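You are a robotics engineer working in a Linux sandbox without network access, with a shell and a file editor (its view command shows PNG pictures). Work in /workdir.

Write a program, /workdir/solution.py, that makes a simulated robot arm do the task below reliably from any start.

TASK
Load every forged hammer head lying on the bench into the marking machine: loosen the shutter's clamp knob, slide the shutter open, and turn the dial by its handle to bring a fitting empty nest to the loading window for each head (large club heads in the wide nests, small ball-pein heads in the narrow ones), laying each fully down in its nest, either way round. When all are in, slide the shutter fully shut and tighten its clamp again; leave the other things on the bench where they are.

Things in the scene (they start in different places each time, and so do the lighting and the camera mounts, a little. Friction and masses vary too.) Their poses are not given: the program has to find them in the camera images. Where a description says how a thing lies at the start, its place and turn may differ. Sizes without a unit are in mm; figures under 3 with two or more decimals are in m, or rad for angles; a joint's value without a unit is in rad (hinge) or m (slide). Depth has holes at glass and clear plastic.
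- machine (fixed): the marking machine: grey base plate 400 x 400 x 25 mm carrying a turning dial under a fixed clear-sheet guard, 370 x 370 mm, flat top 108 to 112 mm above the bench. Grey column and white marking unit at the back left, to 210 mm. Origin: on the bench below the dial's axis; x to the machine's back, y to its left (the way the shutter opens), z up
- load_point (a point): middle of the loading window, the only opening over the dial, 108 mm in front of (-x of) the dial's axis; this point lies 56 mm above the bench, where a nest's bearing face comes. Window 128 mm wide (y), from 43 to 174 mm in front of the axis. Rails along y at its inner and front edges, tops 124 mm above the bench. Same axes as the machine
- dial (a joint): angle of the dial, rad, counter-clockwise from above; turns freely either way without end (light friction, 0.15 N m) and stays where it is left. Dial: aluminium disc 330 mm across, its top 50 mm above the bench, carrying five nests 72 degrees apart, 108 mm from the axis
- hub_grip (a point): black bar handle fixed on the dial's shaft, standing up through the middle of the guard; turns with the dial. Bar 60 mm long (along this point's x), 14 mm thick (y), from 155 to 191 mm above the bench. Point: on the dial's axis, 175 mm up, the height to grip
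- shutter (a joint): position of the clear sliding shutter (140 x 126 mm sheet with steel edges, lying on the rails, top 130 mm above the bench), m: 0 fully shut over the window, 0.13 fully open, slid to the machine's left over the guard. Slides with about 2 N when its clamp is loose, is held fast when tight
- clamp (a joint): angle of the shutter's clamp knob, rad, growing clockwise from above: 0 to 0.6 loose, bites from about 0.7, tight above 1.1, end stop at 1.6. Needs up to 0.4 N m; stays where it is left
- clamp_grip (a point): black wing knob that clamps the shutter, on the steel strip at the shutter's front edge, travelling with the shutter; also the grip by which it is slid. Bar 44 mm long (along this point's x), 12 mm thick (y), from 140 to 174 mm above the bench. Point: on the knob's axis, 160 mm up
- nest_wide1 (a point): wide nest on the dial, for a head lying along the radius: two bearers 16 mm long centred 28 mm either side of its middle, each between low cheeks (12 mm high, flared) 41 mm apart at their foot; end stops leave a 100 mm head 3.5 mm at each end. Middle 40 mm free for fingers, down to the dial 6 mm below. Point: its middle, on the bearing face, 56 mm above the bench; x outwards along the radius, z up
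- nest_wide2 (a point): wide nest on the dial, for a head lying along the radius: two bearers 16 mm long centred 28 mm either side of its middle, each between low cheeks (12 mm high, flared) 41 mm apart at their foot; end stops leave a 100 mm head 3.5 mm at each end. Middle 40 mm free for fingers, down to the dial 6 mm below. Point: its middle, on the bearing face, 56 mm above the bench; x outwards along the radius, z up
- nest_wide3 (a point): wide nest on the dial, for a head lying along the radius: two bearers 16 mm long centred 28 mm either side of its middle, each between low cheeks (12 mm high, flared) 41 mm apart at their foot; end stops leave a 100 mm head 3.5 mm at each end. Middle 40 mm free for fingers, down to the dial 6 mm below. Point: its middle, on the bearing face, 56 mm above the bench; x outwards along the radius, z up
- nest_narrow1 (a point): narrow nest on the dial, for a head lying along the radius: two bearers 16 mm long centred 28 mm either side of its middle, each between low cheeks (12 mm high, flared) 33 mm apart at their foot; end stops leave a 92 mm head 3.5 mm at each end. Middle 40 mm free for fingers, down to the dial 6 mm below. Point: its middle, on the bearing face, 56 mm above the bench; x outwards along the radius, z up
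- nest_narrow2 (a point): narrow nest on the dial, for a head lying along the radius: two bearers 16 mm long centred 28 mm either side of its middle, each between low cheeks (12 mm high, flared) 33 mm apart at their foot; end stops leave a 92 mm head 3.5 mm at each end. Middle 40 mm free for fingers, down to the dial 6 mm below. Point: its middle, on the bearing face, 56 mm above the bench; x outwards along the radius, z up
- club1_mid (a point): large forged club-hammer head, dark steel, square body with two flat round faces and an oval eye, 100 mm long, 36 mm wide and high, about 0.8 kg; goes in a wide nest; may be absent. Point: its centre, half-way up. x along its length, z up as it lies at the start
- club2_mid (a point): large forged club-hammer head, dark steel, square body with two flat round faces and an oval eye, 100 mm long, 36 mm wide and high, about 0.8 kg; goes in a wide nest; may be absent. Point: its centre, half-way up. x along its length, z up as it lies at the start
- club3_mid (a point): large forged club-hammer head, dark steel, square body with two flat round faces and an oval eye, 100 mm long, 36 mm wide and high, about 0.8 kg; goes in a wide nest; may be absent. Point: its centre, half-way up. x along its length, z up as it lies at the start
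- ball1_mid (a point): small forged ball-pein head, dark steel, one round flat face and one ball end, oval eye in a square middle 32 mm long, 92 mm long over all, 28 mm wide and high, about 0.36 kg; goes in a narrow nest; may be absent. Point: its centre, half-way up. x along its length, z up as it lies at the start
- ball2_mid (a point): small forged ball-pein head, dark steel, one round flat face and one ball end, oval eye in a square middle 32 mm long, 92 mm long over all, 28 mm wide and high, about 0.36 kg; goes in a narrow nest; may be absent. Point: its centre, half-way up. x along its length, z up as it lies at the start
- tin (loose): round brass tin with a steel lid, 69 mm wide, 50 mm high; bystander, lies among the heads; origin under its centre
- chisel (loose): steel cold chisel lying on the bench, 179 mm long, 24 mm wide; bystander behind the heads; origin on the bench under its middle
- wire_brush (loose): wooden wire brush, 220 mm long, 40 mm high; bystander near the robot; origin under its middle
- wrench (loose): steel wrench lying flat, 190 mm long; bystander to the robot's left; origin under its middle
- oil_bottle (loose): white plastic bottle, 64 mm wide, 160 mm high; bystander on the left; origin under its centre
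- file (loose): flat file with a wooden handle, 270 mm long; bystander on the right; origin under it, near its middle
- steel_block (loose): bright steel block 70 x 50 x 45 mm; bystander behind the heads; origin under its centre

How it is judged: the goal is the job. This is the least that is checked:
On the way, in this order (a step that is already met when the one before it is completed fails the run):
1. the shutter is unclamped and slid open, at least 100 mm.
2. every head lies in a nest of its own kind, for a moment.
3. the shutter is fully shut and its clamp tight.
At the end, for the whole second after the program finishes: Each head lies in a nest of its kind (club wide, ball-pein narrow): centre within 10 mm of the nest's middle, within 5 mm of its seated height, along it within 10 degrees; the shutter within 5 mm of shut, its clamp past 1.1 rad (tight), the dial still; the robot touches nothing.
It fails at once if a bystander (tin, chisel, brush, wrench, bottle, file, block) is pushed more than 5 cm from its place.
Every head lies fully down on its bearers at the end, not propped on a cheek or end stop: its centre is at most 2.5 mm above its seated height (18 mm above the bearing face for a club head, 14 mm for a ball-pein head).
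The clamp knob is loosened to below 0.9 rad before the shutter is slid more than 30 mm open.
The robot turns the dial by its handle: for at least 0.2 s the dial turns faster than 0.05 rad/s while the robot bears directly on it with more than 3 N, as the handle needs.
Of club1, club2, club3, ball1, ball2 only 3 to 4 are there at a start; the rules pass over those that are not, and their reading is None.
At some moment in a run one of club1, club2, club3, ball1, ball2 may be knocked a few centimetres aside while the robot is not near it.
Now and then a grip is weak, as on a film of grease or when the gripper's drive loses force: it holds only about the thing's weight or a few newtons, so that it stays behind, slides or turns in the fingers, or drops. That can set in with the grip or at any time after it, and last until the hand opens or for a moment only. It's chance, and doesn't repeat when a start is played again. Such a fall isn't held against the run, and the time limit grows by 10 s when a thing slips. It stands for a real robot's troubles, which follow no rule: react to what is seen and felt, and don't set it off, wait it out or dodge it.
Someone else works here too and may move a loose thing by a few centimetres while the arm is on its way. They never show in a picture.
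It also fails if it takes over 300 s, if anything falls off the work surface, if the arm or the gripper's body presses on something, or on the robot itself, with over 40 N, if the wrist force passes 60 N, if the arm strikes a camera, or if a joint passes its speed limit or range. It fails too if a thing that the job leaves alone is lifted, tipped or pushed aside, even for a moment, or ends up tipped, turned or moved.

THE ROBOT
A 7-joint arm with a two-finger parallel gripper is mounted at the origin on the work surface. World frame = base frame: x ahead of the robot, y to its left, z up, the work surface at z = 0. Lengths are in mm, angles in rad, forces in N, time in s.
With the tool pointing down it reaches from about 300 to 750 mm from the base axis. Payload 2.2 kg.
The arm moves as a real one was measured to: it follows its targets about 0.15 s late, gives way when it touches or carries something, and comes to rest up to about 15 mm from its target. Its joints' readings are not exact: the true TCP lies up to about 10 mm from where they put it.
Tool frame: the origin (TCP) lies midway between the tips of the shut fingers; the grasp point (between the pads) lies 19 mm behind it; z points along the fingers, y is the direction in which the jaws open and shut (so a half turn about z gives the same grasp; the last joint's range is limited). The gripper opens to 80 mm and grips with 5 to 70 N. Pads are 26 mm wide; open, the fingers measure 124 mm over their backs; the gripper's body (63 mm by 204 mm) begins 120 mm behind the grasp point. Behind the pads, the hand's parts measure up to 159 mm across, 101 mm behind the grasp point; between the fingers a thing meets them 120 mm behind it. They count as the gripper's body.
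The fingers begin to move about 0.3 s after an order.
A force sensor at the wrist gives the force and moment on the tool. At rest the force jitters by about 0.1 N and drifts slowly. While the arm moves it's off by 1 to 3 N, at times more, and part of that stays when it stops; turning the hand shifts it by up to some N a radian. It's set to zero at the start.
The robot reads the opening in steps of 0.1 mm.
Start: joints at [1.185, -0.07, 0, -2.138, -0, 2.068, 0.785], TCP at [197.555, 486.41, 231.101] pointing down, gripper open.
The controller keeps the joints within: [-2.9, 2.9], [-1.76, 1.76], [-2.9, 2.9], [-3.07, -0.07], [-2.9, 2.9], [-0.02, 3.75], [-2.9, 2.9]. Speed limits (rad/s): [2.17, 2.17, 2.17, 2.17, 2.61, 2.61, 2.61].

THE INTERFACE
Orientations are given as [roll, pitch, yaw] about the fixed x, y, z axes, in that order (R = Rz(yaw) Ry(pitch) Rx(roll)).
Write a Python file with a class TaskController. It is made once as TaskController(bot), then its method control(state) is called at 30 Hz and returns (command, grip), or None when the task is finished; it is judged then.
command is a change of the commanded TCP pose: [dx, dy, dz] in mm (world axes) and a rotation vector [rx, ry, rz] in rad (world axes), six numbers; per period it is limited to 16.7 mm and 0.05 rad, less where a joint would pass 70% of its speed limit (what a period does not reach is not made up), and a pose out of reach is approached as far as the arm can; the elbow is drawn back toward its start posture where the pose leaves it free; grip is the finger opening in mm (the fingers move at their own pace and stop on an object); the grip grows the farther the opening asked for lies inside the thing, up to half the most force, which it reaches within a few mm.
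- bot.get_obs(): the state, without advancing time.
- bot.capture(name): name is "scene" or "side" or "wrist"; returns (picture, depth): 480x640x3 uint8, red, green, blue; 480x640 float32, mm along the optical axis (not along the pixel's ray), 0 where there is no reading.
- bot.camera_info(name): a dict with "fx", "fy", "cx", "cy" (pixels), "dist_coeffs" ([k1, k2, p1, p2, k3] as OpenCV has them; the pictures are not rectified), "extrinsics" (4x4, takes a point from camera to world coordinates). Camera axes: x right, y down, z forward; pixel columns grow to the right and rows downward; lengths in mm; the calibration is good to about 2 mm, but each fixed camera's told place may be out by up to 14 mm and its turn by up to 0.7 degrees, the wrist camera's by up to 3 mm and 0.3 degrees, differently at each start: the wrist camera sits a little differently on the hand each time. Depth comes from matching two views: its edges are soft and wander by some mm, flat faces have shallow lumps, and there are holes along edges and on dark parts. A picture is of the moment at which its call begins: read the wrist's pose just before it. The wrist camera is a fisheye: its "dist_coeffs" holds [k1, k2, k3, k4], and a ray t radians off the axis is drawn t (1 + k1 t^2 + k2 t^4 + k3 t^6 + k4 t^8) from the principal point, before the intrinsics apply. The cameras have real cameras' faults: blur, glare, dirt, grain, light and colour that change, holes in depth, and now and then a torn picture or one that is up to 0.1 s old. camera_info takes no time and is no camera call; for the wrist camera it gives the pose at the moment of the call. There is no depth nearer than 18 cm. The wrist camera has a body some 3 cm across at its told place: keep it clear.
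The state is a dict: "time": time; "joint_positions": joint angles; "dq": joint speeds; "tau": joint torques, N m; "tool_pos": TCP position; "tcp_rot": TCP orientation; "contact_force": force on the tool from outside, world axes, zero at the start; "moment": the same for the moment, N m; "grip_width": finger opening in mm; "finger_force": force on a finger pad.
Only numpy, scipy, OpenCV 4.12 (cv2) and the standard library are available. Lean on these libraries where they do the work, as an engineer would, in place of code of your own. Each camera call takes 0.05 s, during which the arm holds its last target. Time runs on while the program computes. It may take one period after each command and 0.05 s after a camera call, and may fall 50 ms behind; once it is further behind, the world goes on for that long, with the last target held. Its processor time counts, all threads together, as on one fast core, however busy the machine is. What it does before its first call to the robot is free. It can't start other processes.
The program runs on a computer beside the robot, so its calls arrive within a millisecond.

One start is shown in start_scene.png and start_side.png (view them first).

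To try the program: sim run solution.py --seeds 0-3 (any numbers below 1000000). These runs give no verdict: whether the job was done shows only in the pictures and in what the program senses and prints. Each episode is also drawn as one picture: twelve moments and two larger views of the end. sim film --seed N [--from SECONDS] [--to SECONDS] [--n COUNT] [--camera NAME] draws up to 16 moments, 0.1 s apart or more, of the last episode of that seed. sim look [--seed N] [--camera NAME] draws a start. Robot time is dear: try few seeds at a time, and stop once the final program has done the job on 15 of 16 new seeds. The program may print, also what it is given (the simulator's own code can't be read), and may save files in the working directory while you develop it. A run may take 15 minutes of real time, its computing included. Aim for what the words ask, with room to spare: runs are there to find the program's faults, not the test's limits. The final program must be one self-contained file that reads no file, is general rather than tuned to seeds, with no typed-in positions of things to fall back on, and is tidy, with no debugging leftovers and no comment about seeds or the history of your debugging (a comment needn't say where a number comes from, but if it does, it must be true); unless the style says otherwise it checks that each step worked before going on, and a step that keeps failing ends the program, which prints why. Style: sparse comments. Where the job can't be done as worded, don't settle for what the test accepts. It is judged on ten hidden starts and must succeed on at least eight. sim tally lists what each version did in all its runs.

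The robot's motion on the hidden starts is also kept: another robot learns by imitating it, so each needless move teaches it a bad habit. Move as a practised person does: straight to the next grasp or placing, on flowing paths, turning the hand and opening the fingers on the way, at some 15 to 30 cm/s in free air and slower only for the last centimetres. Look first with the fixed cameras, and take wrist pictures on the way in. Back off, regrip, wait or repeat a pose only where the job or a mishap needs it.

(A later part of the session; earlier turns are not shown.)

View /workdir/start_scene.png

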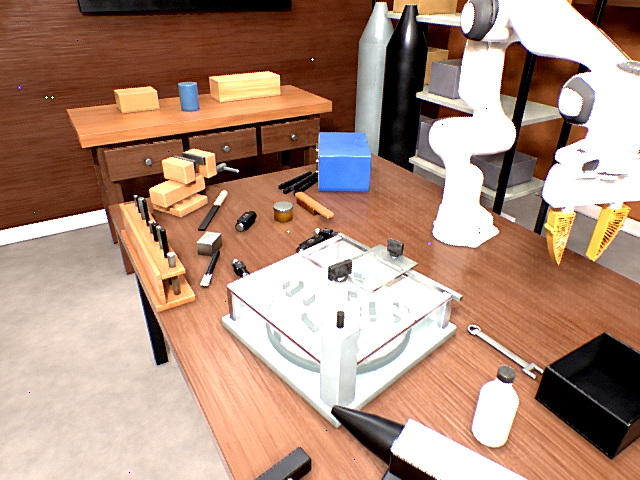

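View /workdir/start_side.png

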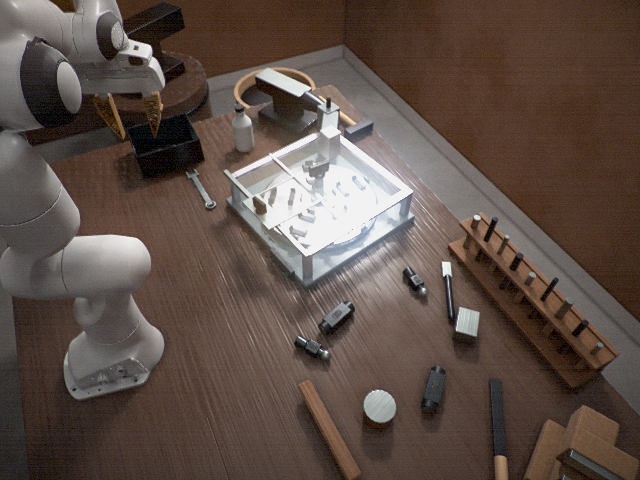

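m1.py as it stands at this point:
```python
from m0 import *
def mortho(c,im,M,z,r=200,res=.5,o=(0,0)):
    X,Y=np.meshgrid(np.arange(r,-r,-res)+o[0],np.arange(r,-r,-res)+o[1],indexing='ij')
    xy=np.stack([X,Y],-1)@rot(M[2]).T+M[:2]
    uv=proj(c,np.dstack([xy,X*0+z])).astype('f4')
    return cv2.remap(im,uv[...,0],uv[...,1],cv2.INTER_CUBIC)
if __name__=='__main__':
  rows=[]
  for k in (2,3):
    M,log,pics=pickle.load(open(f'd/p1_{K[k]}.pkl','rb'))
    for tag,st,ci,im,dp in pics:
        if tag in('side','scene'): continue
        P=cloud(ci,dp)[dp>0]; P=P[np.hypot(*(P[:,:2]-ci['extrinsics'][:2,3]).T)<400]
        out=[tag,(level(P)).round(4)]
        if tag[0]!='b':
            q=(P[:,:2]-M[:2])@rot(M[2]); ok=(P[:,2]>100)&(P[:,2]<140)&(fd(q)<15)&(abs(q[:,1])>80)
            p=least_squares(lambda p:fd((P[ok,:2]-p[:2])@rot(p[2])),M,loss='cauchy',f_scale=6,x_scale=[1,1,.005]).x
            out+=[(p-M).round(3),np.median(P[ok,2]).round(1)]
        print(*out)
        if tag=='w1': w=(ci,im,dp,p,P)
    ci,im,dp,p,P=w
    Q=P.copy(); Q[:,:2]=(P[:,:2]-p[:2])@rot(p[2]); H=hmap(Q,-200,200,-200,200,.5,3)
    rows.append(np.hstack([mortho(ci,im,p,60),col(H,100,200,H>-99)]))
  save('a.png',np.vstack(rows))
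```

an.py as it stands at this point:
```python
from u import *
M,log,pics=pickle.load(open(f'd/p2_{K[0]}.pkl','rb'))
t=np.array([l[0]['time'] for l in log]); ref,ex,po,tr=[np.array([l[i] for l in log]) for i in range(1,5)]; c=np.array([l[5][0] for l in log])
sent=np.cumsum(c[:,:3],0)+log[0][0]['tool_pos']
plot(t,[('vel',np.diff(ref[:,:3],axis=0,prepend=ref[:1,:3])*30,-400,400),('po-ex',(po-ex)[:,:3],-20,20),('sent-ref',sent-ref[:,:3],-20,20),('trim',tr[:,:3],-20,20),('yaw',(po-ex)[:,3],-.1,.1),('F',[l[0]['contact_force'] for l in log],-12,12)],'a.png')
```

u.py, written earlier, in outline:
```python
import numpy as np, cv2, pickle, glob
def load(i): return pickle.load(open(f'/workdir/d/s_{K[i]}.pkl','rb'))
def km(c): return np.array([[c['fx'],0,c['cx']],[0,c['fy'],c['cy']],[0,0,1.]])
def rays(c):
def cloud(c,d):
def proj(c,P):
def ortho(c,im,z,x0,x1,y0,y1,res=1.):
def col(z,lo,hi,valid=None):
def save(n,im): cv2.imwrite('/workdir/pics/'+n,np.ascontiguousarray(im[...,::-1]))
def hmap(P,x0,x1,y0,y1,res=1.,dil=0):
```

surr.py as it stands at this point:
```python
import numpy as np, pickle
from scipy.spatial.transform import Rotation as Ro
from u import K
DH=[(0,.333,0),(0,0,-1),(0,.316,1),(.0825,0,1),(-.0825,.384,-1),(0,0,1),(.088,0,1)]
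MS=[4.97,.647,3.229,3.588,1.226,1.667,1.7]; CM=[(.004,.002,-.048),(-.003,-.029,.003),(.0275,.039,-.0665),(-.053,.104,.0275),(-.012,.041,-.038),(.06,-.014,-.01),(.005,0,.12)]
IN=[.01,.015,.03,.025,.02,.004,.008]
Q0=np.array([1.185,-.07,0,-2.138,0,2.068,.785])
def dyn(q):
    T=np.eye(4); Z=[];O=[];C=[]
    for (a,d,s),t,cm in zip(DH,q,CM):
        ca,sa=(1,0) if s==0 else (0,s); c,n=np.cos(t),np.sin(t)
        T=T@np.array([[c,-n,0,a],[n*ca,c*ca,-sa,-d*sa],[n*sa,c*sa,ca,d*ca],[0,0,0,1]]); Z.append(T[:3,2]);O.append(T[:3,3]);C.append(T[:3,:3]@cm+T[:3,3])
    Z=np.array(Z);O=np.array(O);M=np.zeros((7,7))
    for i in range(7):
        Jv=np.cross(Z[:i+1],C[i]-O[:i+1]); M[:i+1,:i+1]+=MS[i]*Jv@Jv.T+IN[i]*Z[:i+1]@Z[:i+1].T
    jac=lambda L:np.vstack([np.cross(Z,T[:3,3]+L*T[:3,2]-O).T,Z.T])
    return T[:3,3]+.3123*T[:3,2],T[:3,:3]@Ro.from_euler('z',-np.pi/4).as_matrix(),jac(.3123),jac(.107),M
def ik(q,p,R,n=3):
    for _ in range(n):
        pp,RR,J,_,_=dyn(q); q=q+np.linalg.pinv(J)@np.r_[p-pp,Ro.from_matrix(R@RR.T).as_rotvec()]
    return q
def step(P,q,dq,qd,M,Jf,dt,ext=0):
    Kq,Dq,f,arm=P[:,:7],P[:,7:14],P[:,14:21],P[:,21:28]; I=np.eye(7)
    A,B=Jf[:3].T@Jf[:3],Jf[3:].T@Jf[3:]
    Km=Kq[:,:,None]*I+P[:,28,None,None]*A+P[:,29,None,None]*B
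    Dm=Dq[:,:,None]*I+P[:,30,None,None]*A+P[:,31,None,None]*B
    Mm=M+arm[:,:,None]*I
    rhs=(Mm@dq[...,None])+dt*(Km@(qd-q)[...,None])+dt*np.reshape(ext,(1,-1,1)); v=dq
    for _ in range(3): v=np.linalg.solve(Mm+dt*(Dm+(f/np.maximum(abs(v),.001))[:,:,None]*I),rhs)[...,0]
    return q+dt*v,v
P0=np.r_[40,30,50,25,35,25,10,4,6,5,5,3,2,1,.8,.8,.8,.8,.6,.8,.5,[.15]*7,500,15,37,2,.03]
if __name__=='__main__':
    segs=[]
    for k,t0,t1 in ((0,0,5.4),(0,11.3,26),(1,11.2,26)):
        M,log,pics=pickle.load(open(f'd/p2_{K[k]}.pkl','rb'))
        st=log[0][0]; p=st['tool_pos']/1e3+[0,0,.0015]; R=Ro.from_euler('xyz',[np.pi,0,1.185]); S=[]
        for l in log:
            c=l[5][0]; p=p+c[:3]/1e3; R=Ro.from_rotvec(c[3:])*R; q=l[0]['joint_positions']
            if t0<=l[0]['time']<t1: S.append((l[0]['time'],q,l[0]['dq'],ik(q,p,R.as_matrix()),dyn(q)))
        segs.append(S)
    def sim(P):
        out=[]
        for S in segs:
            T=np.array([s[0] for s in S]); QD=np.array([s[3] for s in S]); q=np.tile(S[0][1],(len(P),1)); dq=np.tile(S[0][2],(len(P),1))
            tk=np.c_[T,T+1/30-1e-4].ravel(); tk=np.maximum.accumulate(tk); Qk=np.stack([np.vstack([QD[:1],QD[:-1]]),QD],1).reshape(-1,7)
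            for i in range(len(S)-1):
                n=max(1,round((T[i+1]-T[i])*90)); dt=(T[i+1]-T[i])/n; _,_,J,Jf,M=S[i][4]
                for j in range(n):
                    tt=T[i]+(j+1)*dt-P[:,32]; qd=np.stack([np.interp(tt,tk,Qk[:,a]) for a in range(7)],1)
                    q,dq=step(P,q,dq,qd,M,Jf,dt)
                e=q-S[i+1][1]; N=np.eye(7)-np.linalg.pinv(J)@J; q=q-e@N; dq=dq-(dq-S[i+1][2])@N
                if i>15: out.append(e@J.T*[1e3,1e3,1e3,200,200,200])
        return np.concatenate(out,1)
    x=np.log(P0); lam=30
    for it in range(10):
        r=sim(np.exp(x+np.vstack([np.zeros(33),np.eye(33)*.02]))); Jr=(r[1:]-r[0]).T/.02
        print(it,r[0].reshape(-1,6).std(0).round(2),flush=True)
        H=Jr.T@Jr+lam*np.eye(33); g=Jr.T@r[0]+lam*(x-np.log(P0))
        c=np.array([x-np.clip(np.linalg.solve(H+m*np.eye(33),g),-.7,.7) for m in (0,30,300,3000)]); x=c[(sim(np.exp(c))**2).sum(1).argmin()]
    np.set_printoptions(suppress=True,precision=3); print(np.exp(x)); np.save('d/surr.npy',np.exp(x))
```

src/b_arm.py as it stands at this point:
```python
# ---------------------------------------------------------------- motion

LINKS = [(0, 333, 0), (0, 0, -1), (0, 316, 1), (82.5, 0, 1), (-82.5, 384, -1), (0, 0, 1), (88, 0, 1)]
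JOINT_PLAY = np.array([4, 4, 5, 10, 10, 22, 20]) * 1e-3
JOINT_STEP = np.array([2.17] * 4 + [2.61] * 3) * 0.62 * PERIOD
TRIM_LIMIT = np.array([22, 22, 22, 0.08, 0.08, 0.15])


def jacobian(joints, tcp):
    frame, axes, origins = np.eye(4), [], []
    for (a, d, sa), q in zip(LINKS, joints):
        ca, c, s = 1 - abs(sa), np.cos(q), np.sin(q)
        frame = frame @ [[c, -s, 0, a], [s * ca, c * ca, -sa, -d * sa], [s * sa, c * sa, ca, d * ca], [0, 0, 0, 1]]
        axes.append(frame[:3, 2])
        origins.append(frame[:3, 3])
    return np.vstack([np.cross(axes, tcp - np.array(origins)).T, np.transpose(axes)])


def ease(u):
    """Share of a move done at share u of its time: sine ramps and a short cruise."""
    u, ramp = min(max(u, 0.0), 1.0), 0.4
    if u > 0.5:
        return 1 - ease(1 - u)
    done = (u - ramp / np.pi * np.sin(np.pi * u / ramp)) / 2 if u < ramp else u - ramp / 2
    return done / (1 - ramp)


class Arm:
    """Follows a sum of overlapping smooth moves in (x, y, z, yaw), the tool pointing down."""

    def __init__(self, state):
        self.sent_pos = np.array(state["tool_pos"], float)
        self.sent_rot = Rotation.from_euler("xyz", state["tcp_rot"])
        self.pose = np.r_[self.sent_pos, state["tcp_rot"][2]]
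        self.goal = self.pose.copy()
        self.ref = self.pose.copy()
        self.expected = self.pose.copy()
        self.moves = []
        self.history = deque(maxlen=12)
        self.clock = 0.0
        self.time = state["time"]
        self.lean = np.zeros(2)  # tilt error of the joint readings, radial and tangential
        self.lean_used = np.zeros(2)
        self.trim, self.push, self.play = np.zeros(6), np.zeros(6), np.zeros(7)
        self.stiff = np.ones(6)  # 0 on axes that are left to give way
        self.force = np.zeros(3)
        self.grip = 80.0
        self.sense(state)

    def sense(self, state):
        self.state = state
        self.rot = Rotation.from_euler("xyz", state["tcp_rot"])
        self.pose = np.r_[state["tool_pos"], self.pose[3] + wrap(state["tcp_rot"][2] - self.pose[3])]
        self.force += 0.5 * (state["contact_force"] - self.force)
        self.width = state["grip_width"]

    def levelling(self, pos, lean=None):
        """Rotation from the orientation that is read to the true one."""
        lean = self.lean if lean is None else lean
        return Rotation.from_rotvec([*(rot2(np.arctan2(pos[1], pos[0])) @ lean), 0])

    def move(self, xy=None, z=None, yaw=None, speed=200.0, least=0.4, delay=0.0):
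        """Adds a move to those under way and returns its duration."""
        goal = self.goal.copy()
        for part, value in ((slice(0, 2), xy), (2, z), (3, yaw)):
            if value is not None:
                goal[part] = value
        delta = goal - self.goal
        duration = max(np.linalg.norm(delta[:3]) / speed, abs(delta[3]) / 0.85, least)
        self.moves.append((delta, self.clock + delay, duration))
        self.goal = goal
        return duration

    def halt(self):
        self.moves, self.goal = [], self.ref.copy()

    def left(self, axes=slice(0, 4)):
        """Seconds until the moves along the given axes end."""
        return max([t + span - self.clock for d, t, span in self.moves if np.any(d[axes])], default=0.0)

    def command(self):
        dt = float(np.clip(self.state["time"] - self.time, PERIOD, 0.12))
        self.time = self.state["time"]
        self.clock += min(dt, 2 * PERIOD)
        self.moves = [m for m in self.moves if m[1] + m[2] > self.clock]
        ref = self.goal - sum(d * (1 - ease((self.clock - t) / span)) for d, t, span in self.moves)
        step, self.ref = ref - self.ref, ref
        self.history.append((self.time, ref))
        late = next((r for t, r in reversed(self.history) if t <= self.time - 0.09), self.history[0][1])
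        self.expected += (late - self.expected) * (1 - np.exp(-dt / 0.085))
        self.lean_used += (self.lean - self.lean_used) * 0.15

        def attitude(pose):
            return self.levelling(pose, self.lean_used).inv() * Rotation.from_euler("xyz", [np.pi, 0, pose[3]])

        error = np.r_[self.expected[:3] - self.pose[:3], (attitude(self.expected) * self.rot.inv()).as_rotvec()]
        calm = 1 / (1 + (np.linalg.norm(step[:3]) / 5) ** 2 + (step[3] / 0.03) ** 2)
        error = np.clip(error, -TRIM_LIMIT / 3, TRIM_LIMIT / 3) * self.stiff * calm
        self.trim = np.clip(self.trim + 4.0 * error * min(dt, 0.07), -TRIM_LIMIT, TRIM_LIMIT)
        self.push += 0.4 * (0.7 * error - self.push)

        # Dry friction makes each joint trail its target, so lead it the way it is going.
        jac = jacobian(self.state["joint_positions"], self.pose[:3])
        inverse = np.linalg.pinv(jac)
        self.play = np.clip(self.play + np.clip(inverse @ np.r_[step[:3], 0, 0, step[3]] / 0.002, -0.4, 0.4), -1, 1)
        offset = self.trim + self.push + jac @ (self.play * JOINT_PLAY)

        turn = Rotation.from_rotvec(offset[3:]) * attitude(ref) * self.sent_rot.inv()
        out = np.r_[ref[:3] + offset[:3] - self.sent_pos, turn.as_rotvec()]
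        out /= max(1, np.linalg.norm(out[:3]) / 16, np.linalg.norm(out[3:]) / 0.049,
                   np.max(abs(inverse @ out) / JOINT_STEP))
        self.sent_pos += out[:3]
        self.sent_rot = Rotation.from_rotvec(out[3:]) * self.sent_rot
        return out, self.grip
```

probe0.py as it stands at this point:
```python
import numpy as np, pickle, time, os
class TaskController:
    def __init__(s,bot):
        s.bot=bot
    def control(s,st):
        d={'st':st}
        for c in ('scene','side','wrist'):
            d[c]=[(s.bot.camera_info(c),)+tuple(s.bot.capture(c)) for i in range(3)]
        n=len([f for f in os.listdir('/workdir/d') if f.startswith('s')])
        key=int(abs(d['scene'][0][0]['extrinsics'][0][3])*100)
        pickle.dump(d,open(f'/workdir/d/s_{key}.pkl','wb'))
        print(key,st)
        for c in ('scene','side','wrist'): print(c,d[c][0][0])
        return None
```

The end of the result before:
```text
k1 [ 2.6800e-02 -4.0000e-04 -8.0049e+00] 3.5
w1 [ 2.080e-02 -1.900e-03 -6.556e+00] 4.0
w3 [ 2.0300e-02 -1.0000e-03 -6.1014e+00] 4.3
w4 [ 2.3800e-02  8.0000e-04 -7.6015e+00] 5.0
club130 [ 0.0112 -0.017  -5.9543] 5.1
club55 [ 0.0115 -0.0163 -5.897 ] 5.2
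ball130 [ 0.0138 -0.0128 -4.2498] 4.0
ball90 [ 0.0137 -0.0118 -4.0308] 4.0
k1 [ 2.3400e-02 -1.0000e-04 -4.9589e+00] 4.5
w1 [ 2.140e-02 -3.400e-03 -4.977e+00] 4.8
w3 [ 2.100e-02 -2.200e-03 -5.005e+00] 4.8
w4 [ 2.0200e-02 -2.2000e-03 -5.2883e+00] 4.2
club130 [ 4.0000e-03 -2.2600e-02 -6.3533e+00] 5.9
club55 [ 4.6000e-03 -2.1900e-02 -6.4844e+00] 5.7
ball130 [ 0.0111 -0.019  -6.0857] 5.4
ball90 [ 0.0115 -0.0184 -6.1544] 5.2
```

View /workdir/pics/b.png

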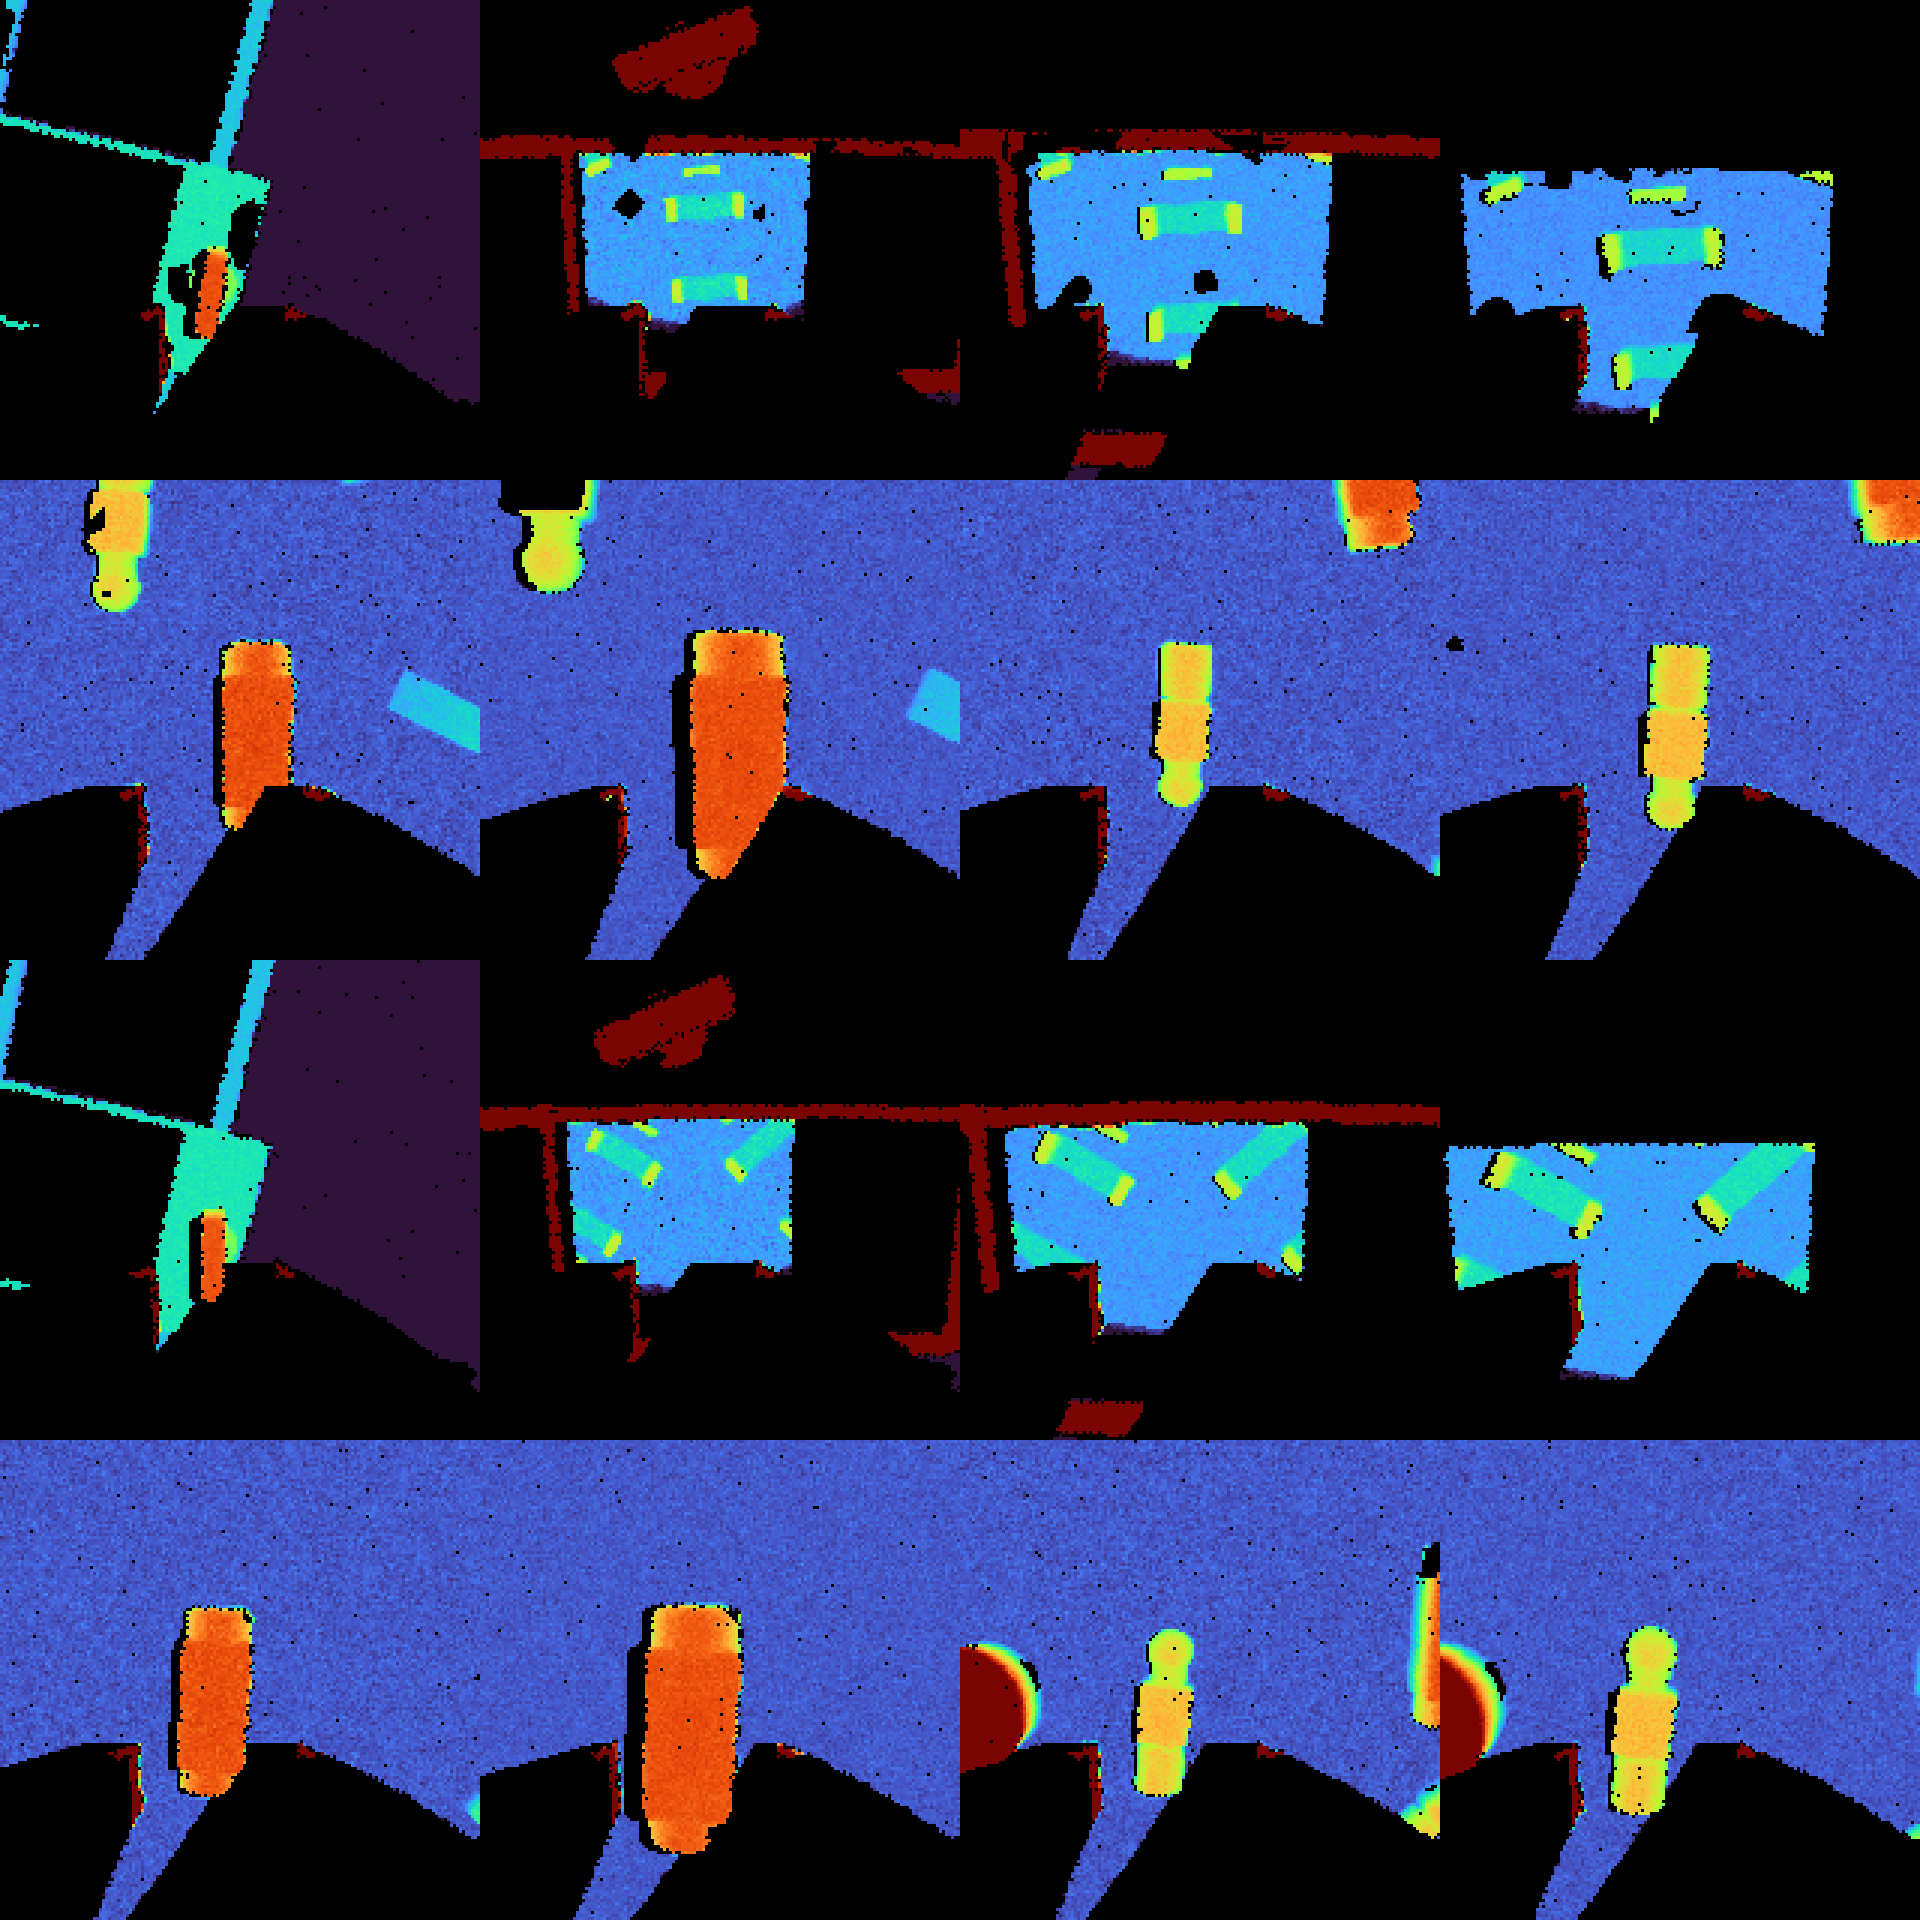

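```bash
cd /workdir; cat > an.py <<'E'
from m1 import *
def lv(p):
    _,st,ci,im,dp=p; C=cloud(ci,dp); P=C[dp>0]; P=P[np.hypot(*(P[:,:2]-ci['extrinsics'][:2,3]).T)<450]; c=level(P)
    n=np.array([-c[0],-c[1],1]); n/=np.linalg.norm(n); R=cv2.Rodrigues(np.cross(n,[0,0,1]))[0]; o=st['tool_pos']
    Q=(P-o)@R.T+o; Q[:,2]-=c[:2]@o[:2]+c[2]; return Q
def sc(a,b,c,ra,rb,s,lo,hi):
    im=np.full((int((rb[1]-rb[0])*s),int((ra[1]-ra[0])*s),3),255,'u1')
    for v in range(int(ra[0]/10)*10,ra[1],10): cv2.line(im,(int((v-ra[0])*s),0),(int((v-ra[0])*s),9999),(215,)*3); cv2.putText(im,str(v),(int((v-ra[0])*s),10),0,.35,(0,)*3)
    for v in range(int(rb[0]/10)*10,rb[1],10): cv2.line(im,(0,int((rb[1]-v)*s)),(9999,int((rb[1]-v)*s)),(215,)*3); cv2.putText(im,str(v),(0,int((rb[1]-v)*s)),0,.35,(0,)*3)
    cc=col(c[:,None],lo,hi)[:,0]
    for x,y,k in zip(a,b,cc): cv2.circle(im,(int((x-ra[0])*s),int((rb[1]-y)*s)),1,k.tolist(),-1)
    return im
def pca(q):
    m=q.mean(0); v=np.linalg.eigh(np.cov(q.T))[1][:,1]; return m,np.arctan2(v[1],v[0])
if __name__=='__main__':
  L={k:{p[0]:p for p in pickle.load(open(f'd/p2_{K[k]}.pkl','rb'))[2]} for k in (0,1)}
  rows=[]
  for k,t in ((1,'club55'),(0,'ball55'),(1,'ball55')):
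    Q=lv(L[k][t]); o=L[k][t][1]['tool_pos']; Q=Q[(np.hypot(*(Q[:,:2]-o[:2]).T)<66)&(Q[:,2]>6)&(Q[:,2]<40)]
    r=cv2.minAreaRect(Q[:,:2].astype('f4')); a=np.radians(r[2]+(90 if r[1][0]<r[1][1] else 0)); q=(Q[:,:2]-r[0])@rot(a); print(r)
    rows.append(np.hstack([sc(q[:,0],q[:,1],Q[:,2],(-60,60),(-25,25),7,10,38),sc(q[:,0],Q[:,2],q[:,1],(-60,60),(-5,45),7,-20,20)]))
  for t in ('w1','w3'):
    Q=lv(L[0][t]); o=L[0][t][1]['tool_pos']; Q=Q[(np.hypot(*(Q[:,:2]-o[:2]).T)<75)&(Q[:,2]>52.5)&(Q[:,2]<80)]
    if t=='w1':
        s=Q[(Q[:,2]<58)&(np.hypot(*(Q[:,:2]-o[:2]).T)<52)]; r=cv2.minAreaRect(s[:,:2].astype('f4')); a=np.radians(r[2]+(90 if r[1][0]<r[1][1] else 0)); print(r)
    q=(Q[:,:2]-r[0])@rot(a); ok=abs(q[:,0])<42
    rows.append(np.hstack([sc(q[:,0],q[:,1],Q[:,2],(-65,65),(-32,32),7,50,70),sc(q[ok,1],Q[ok,2],q[ok,0],(-55,55),(30,94),7,-40,40)]))
  save('a.png',np.vstack(rows))
E
python3 an.py; cp an.py m2.py
```

View /workdir/pics/a.png

```text
((462.2607727050781, -466.72576904296875), (71.9658203125, 103.22925567626953), 46.7592887878418)
((433.7234802246094, -173.50201416015625), (86.66571807861328, 94.72943115234375), 23.783308029174805)
((505.1653137207031, -295.8614501953125), (68.53020477294922, 82.1951904296875), 17.38347816467285)
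((525.2640991210938, 153.04623413085938), (93.68268585205078, 90.76206970214844), 22.426856994628906)
```

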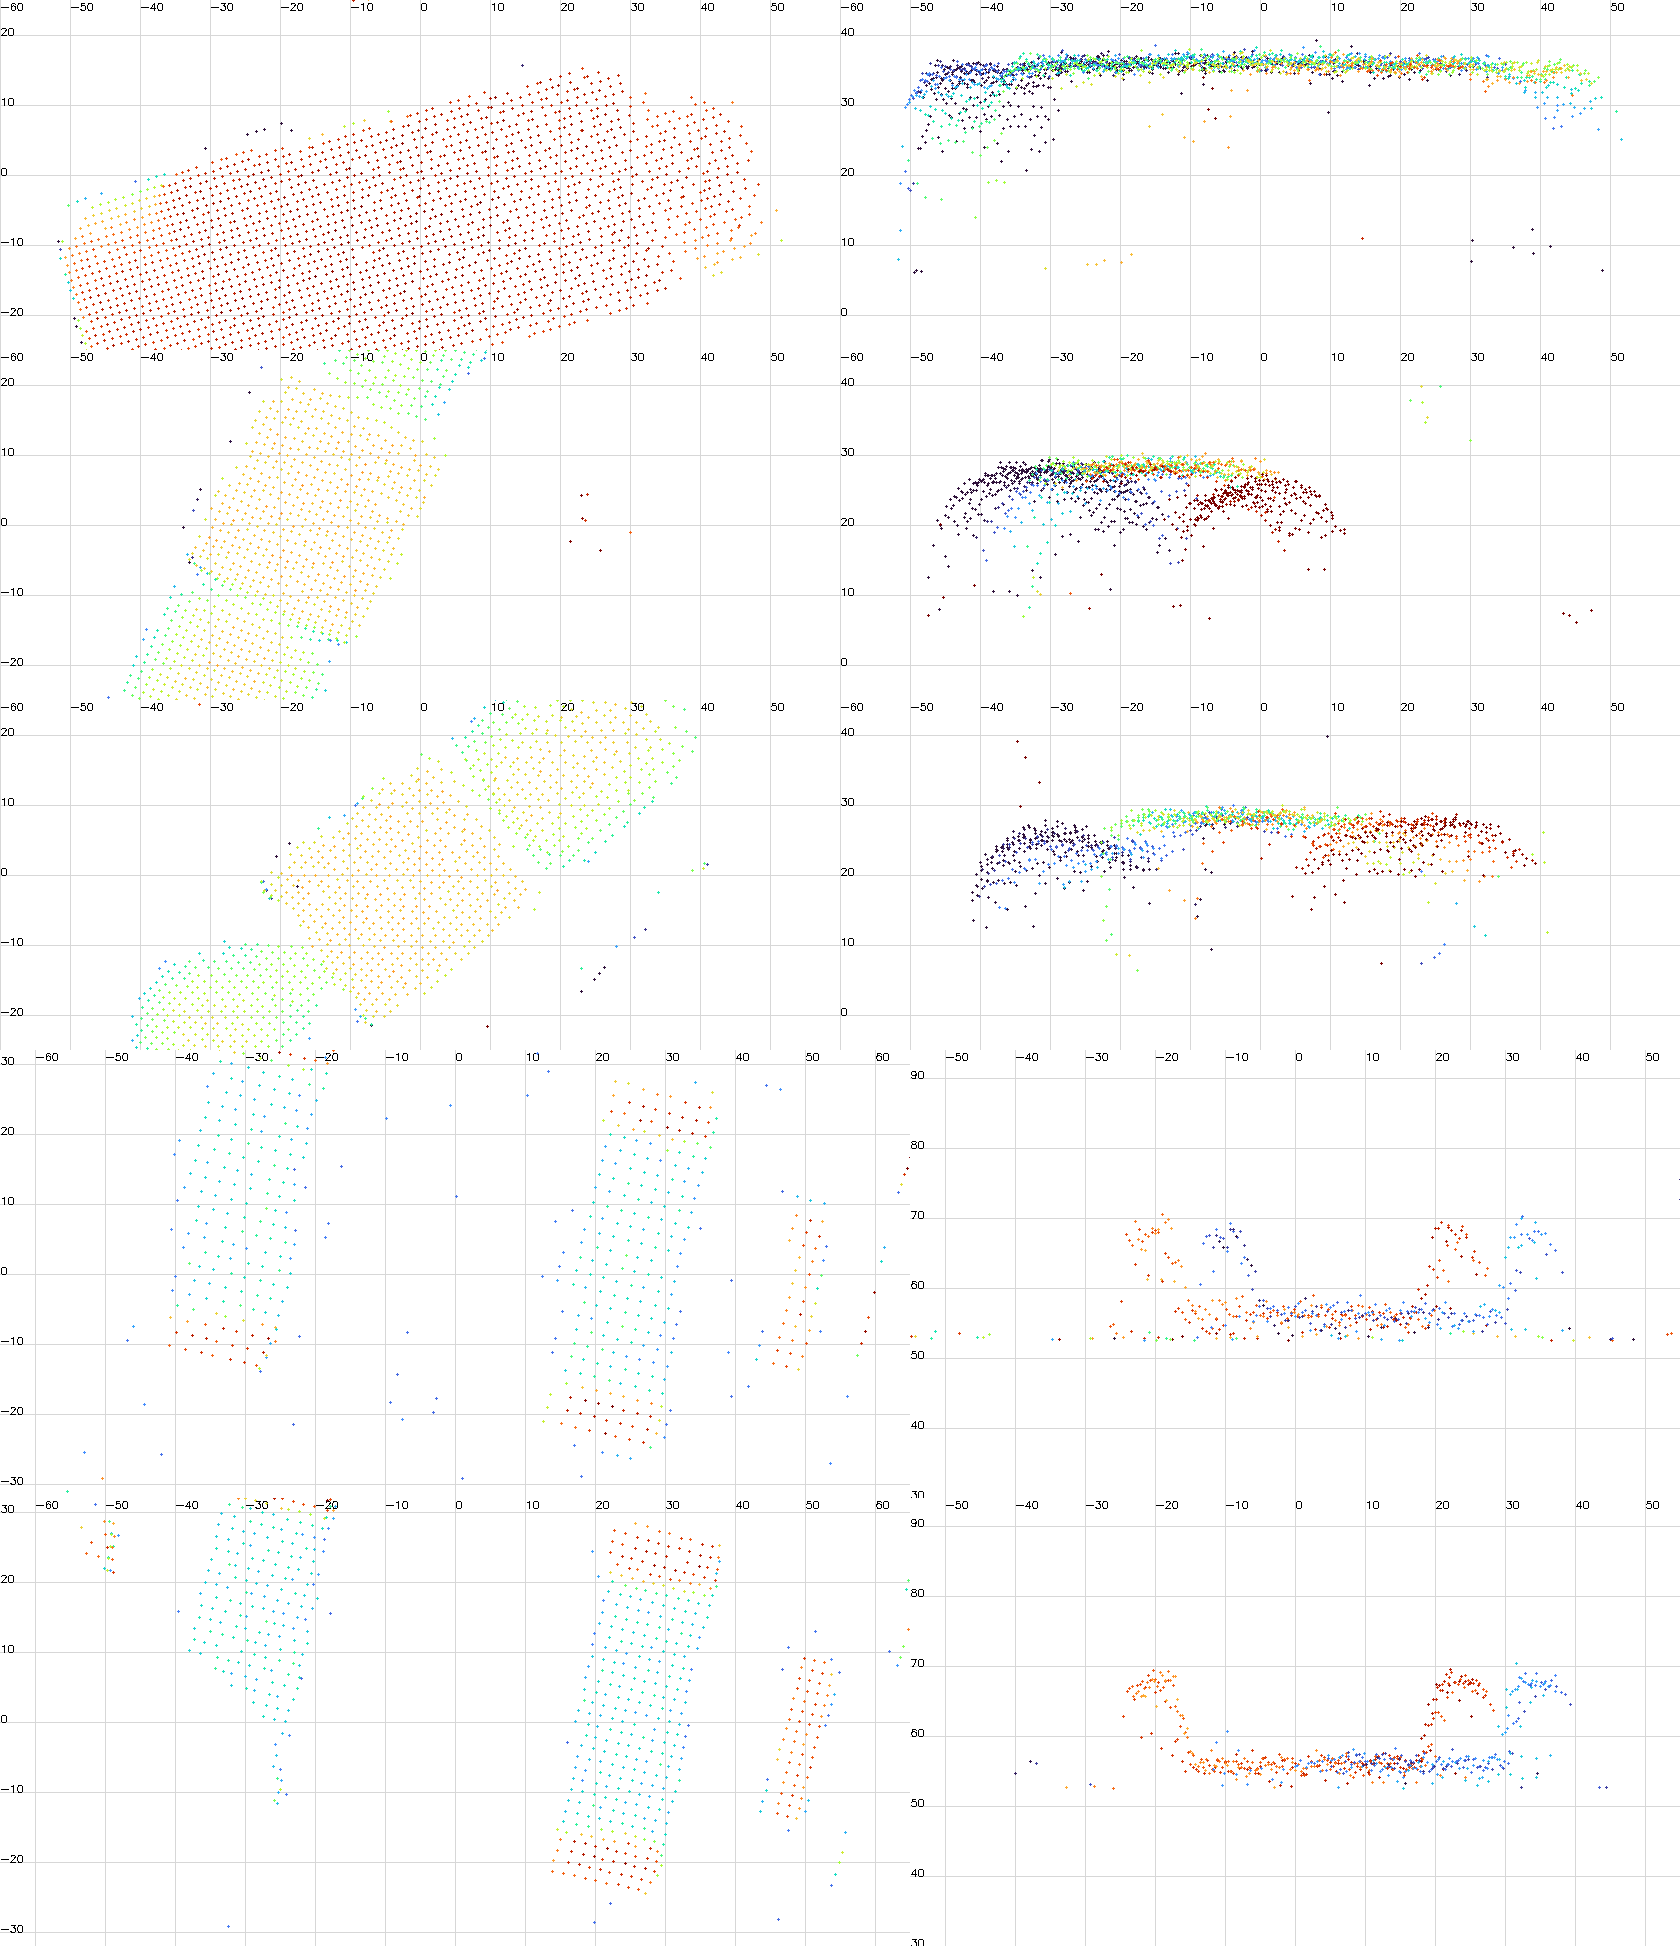

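```bash
cd /workdir; python3 - <<'E'
s=open('src/b_arm.py').read()
s=s.replace('''JOINT_PLAY = np.array([4, 4, 5, 10, 10, 22, 20]) * 1e-3
''','''# Springs, dampers and dry friction of the arm, fitted to its response in free air (SI units).
JOINT_SPRING = np.diag([48, 30, 81, 23, 23, 26, 12.5])
JOINT_DAMPER = np.diag([8.6, 6.4, 10.9, 5.2, 2.7, 2.2, 1.15])
JOINT_FRICTION = np.array([0.44, 1.22, 0.37, 1.04, 0.55, 0.88, 0.55])
FLANGE_SPRING = np.diag([750] * 3 + [15] * 3)
FLANGE_DAMPER = np.diag([40] * 3 + [2.3] * 3)
TOOL_LENGTH = 205.3
METRES = np.array([1e-3] * 3 + [1] * 3)[:, None]
G = dict(ki=2.5, kp=0.2, kd=0.0, fr=0.9, lag=0.12, dl=0.09, tau=0.09, band=0.001, sm=0.4, calm=5, ns=0.0, fe=0.0, fb=1.0)
''')
a=s.index('        late = next'); b=s.index('        turn = Rotation.from_rotvec(offset')
s=s[:a]+'''        times, refs = zip(*self.history)
        late = np.array([np.interp(self.time - G['dl'], times, axis) for axis in np.transpose(refs)])
        self.expected += (late - self.expected) * (1 - np.exp(-dt / G['tau']))
        self.lean_used += (self.lean - self.lean_used) * 0.15

        def attitude(pose):
            return self.levelling(pose, self.lean_used).inv() * Rotation.from_euler("xyz", [np.pi, 0, pose[3]])

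        error = np.r_[self.expected[:3] - self.pose[:3], (attitude(self.expected) * self.rot.inv()).as_rotvec()]
        calm = 1 / (1 + (np.linalg.norm(step[:3]) / G['calm']) ** 2 + (step[3] / 0.03) ** 2)
        error = np.clip(error, -TRIM_LIMIT / 3, TRIM_LIMIT / 3) * self.stiff
        self.trim = np.clip(self.trim + G['ki'] * calm * error * min(dt, 0.07), -TRIM_LIMIT, TRIM_LIMIT)

        joints = self.state["joint_positions"]
        jac = jacobian(joints, self.pose[:3])
        flange = jacobian(joints, self.pose[:3] - self.rot.apply([0, 0, TOOL_LENGTH])) * METRES
        inverse = np.linalg.pinv(jac)
        rate = inverse @ np.r_[step[:3], 0, 0, step[3]] / min(dt, 2 * PERIOD)
        dq = self.state["dq"]
        drift = dq - inverse @ jac @ dq
        self.play = np.clip(self.play + np.clip((rate + G['ns'] * drift + G['fe'] * inverse @ error) * PERIOD / G['band'], -1, 1), -1, 1)
        torque = (JOINT_DAMPER + flange.T @ FLANGE_DAMPER @ flange) @ rate + G['fr'] * JOINT_FRICTION * self.play
        torque += (jac * METRES)[2] * self.payload
        lead = jac @ (np.linalg.solve(JOINT_SPRING + flange.T @ FLANGE_SPRING @ flange, torque) - G['lag'] * rate)
        self.push += G['sm'] * (lead - self.push)
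        offset = self.trim + self.push + G['kp'] * error + G['kd'] * (error - self.last) / dt
        self.last = error

'''+s[b:]
s=s.replace("        self.grip = 80.0\n","        self.grip = 80.0\n        self.payload = 0.0\n        self.last = 0\n")
open('src/b_arm.py','w').write(s)
E
cat > tune.py <<'E'
import os; os.environ['OPENBLAS_NUM_THREADS']='1'
exec(open('src/a_head.py').read()+open('src/b_arm.py').read())
import surr,sys
from u import plot
P=np.load('d/surr.npy')[None]
def script(a):
    def w(T):
        for i in range(int(T*30)): yield 0
    for xy,z,yaw,c in [((420,170),146,-1.1,(2,-3)),((610,200),160,.9,(-2,1)),((560,-300),8,-.6,(9,-7)),((500,180),64,.25,(1,2)),((610,200),160,-.5,(1,1)),((400,-200),8,1.,(-8,5)),((500,180),64,.25,(-2,-1))]:
        hi=max(z+70,130 if z<20 else 170)
        if a.goal[2]<200:
            up=max(hi,a.goal[2]+55); T=a.move(z=up,speed=150,least=.7); yield from w(T*.6)
        a.move(xy=xy,z=hi,yaw=yaw,speed=190,least=1)
        while a.left()>.45: yield 0
        a.move(xy=np.add(xy,c),least=.6); a.move(z=z+22,speed=100,least=.9)
        yield from w(.6); a.move(xy=np.add(xy,c)+[1,-.7],least=.4)
        while a.left()>.35: yield 0
        a.move(z=z,least=.8)
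        yield from w(.45)
        for _ in w(.9): yield 1
def run(g,P=P,pl=False):
    G.update(g); q=surr.Q0[None].copy(); dq=q*0; qd=q[0].copy(); hist=[(-1,qd)]; t=0; L=[];E=[]
    def state():
        p,R,J,Jf,M=surr.dyn(q[0]); return dict(time=t,tool_pos=p*1e3,tcp_rot=Rotation.from_matrix(R).as_euler('xyz'),joint_positions=q[0],dq=dq[0],contact_force=np.zeros(3),grip_width=80),J,Jf,M
    a=Arm(state()[0])
    for k,flag in enumerate(script(a)):
        st,J,Jf,M=state(); a.sense(st)
        c,_=a.command(); p,R,Jd,_,_=surr.dyn(qd); N=np.eye(7)-np.linalg.pinv(Jd)@Jd
        qd=surr.ik(qd+N@(surr.Q0-qd)*.5/30,p+c[:3]/1e3,Rotation.from_rotvec(c[3:]).as_matrix()@R,2)
        hist=hist[-8:]+[(t+1e-6,hist[-1][1]),(t+1/30,qd)]; T=[h[0] for h in hist]; Q=np.array([h[1] for h in hist])
        for j in range(3):
            t+=1/90; q,dq=surr.step(P,q,dq,np.array([np.interp(t-P[0,32],T,Q[:,i]) for i in range(7)])[None],M,Jf,1/90)
        e=a.pose-a.expected; tilt=a.rot.apply([0,0,1])[:2]
        L.append(np.r_[t,e,a.sent_pos-a.ref[:3],tilt,flag,c[:3]])
    L=np.array(L); f=L[:,10]>0
    cost=np.mean((L[f,1:5]*[1,1,.7,50])**2)*4+.03*np.mean(L[:,1:4]**2)*3+np.mean((L[f,8:10]*50)**2)*2+.5*np.mean(np.diff(L[:,11:14],axis=0)**2)
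    if pl:
        plot(L[:,0],[('e',np.c_[L[:,1:4],L[:,10]*5],-10,10),('off',L[:,5:8],-30,30),('rot',L[:,[4,8,9]],-.04,.04),('cmd',L[:,11:14],-15,15)],'a.png'); print(np.sqrt((L[f,1:5]**2).mean(0)),abs(L[f,1:5]).max(0))
    return cost
P2=P.copy(); P2[:,14:21]*=[.8,1.2,1.2,.8,1.2,.8,1.2]
def ev(g): return run(g)+run(g,P2)
if __name__=='__main__':
    from multiprocessing import Pool
    g=dict(G); g.update(ns=.5,fe=1,kd=.02); del g['fb']; keys=list(g); x=np.log([g[k] for k in keys]); sg=np.array([.1 if k in('lag','dl','tau','fr') else .45 for k in keys]); rng=np.random.default_rng(0)
    with Pool(4) as p:
        for it in range(14):
            X=x+sg*rng.standard_normal((24,len(x))); X[:,keys.index('sm')]=np.minimum(X[:,keys.index('sm')],-.3); c=np.array(p.map(ev,[dict(zip(keys,np.exp(v))) for v in X])); b=np.argsort(c)[:5]; x=X[b].mean(0); sg=.75*sg+.25*X[b].std(0)*1.2
            print(it,c[b].round(2),flush=True)
    g=dict(zip(keys,np.exp(x).round(4).tolist())); print(g); print(run(g,pl=True))
E
time python3 tune.py
cat > probe0.py <<'E'
import numpy as np, pickle
class TaskController:
    def __init__(s,bot): s.bot=bot
    def control(s,st):
        d={'st':st}
        for c,n in (('scene',1),('side',2)): d[c]=[(s.bot.camera_info(c),)+tuple(s.bot.capture(c)) for i in range(n)]
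        key=int(abs(d['scene'][0][0]['extrinsics'][0][3])*100); pickle.dump(d,open(f'/workdir/d/s_{key}.pkl','wb')); print(key)
E
sim run probe0.py --seeds 6-29 | grep -E '^    [0-9]' | tr -d '\n'
```

View /workdir/pics/a.png

```text
0 [5.67 5.78 6.6  7.28 7.48]
1 [3.18 3.49 3.76 4.48 4.53]
2 [2.47 2.52 2.6  3.29 3.6 ]
3 [2.11 2.46 2.55 2.67 2.75]
4 [2.29 2.3  2.52 2.54 2.6 ]
5 [2.23 2.36 2.54 2.54 2.66]
6 [1.78 2.1  2.34 2.47 2.49]
7 [1.97 2.08 2.16 2.19 2.23]
8 [1.88 1.93 2.14 2.16 2.18]
9 [1.75 2.   2.01 2.14 2.14]
10 [1.79 1.86 1.99 2.04 2.04]
11 [1.73 1.74 1.8  1.82 1.87]
12 [1.67 1.67 1.71 1.72 1.74]
13 [1.65 1.72 1.79 1.83 1.85]
{'ki': 0.617, 'kp': 0.3488, 'kd': 0.0627, 'fr': 0.9654, 'lag': 0.1204, 'dl': 0.1275, 'tau': 0.0986, 'band': 0.0019, 'sm': 0.2313, 'calm': 0.5546, 'ns': 0.5498, 'fe': 0.7693}
[3.23986800e-01 3.58188640e-01 8.06653349e-01 5.78927802e-04] [1.28481436e+00 2.45814232e+00 3.79289814e+00 3.02072489e-03]
0.828227190087685
    108034    106890    111470    107945    107985    107007    108184    109713    109327    107610    110347    109375    108989    110388    108705    107545    108490    107851    109041    108110    108726    109823    107416    111157

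real	4m35.673s
user	18m6.313s
sys	0m0.192s
```

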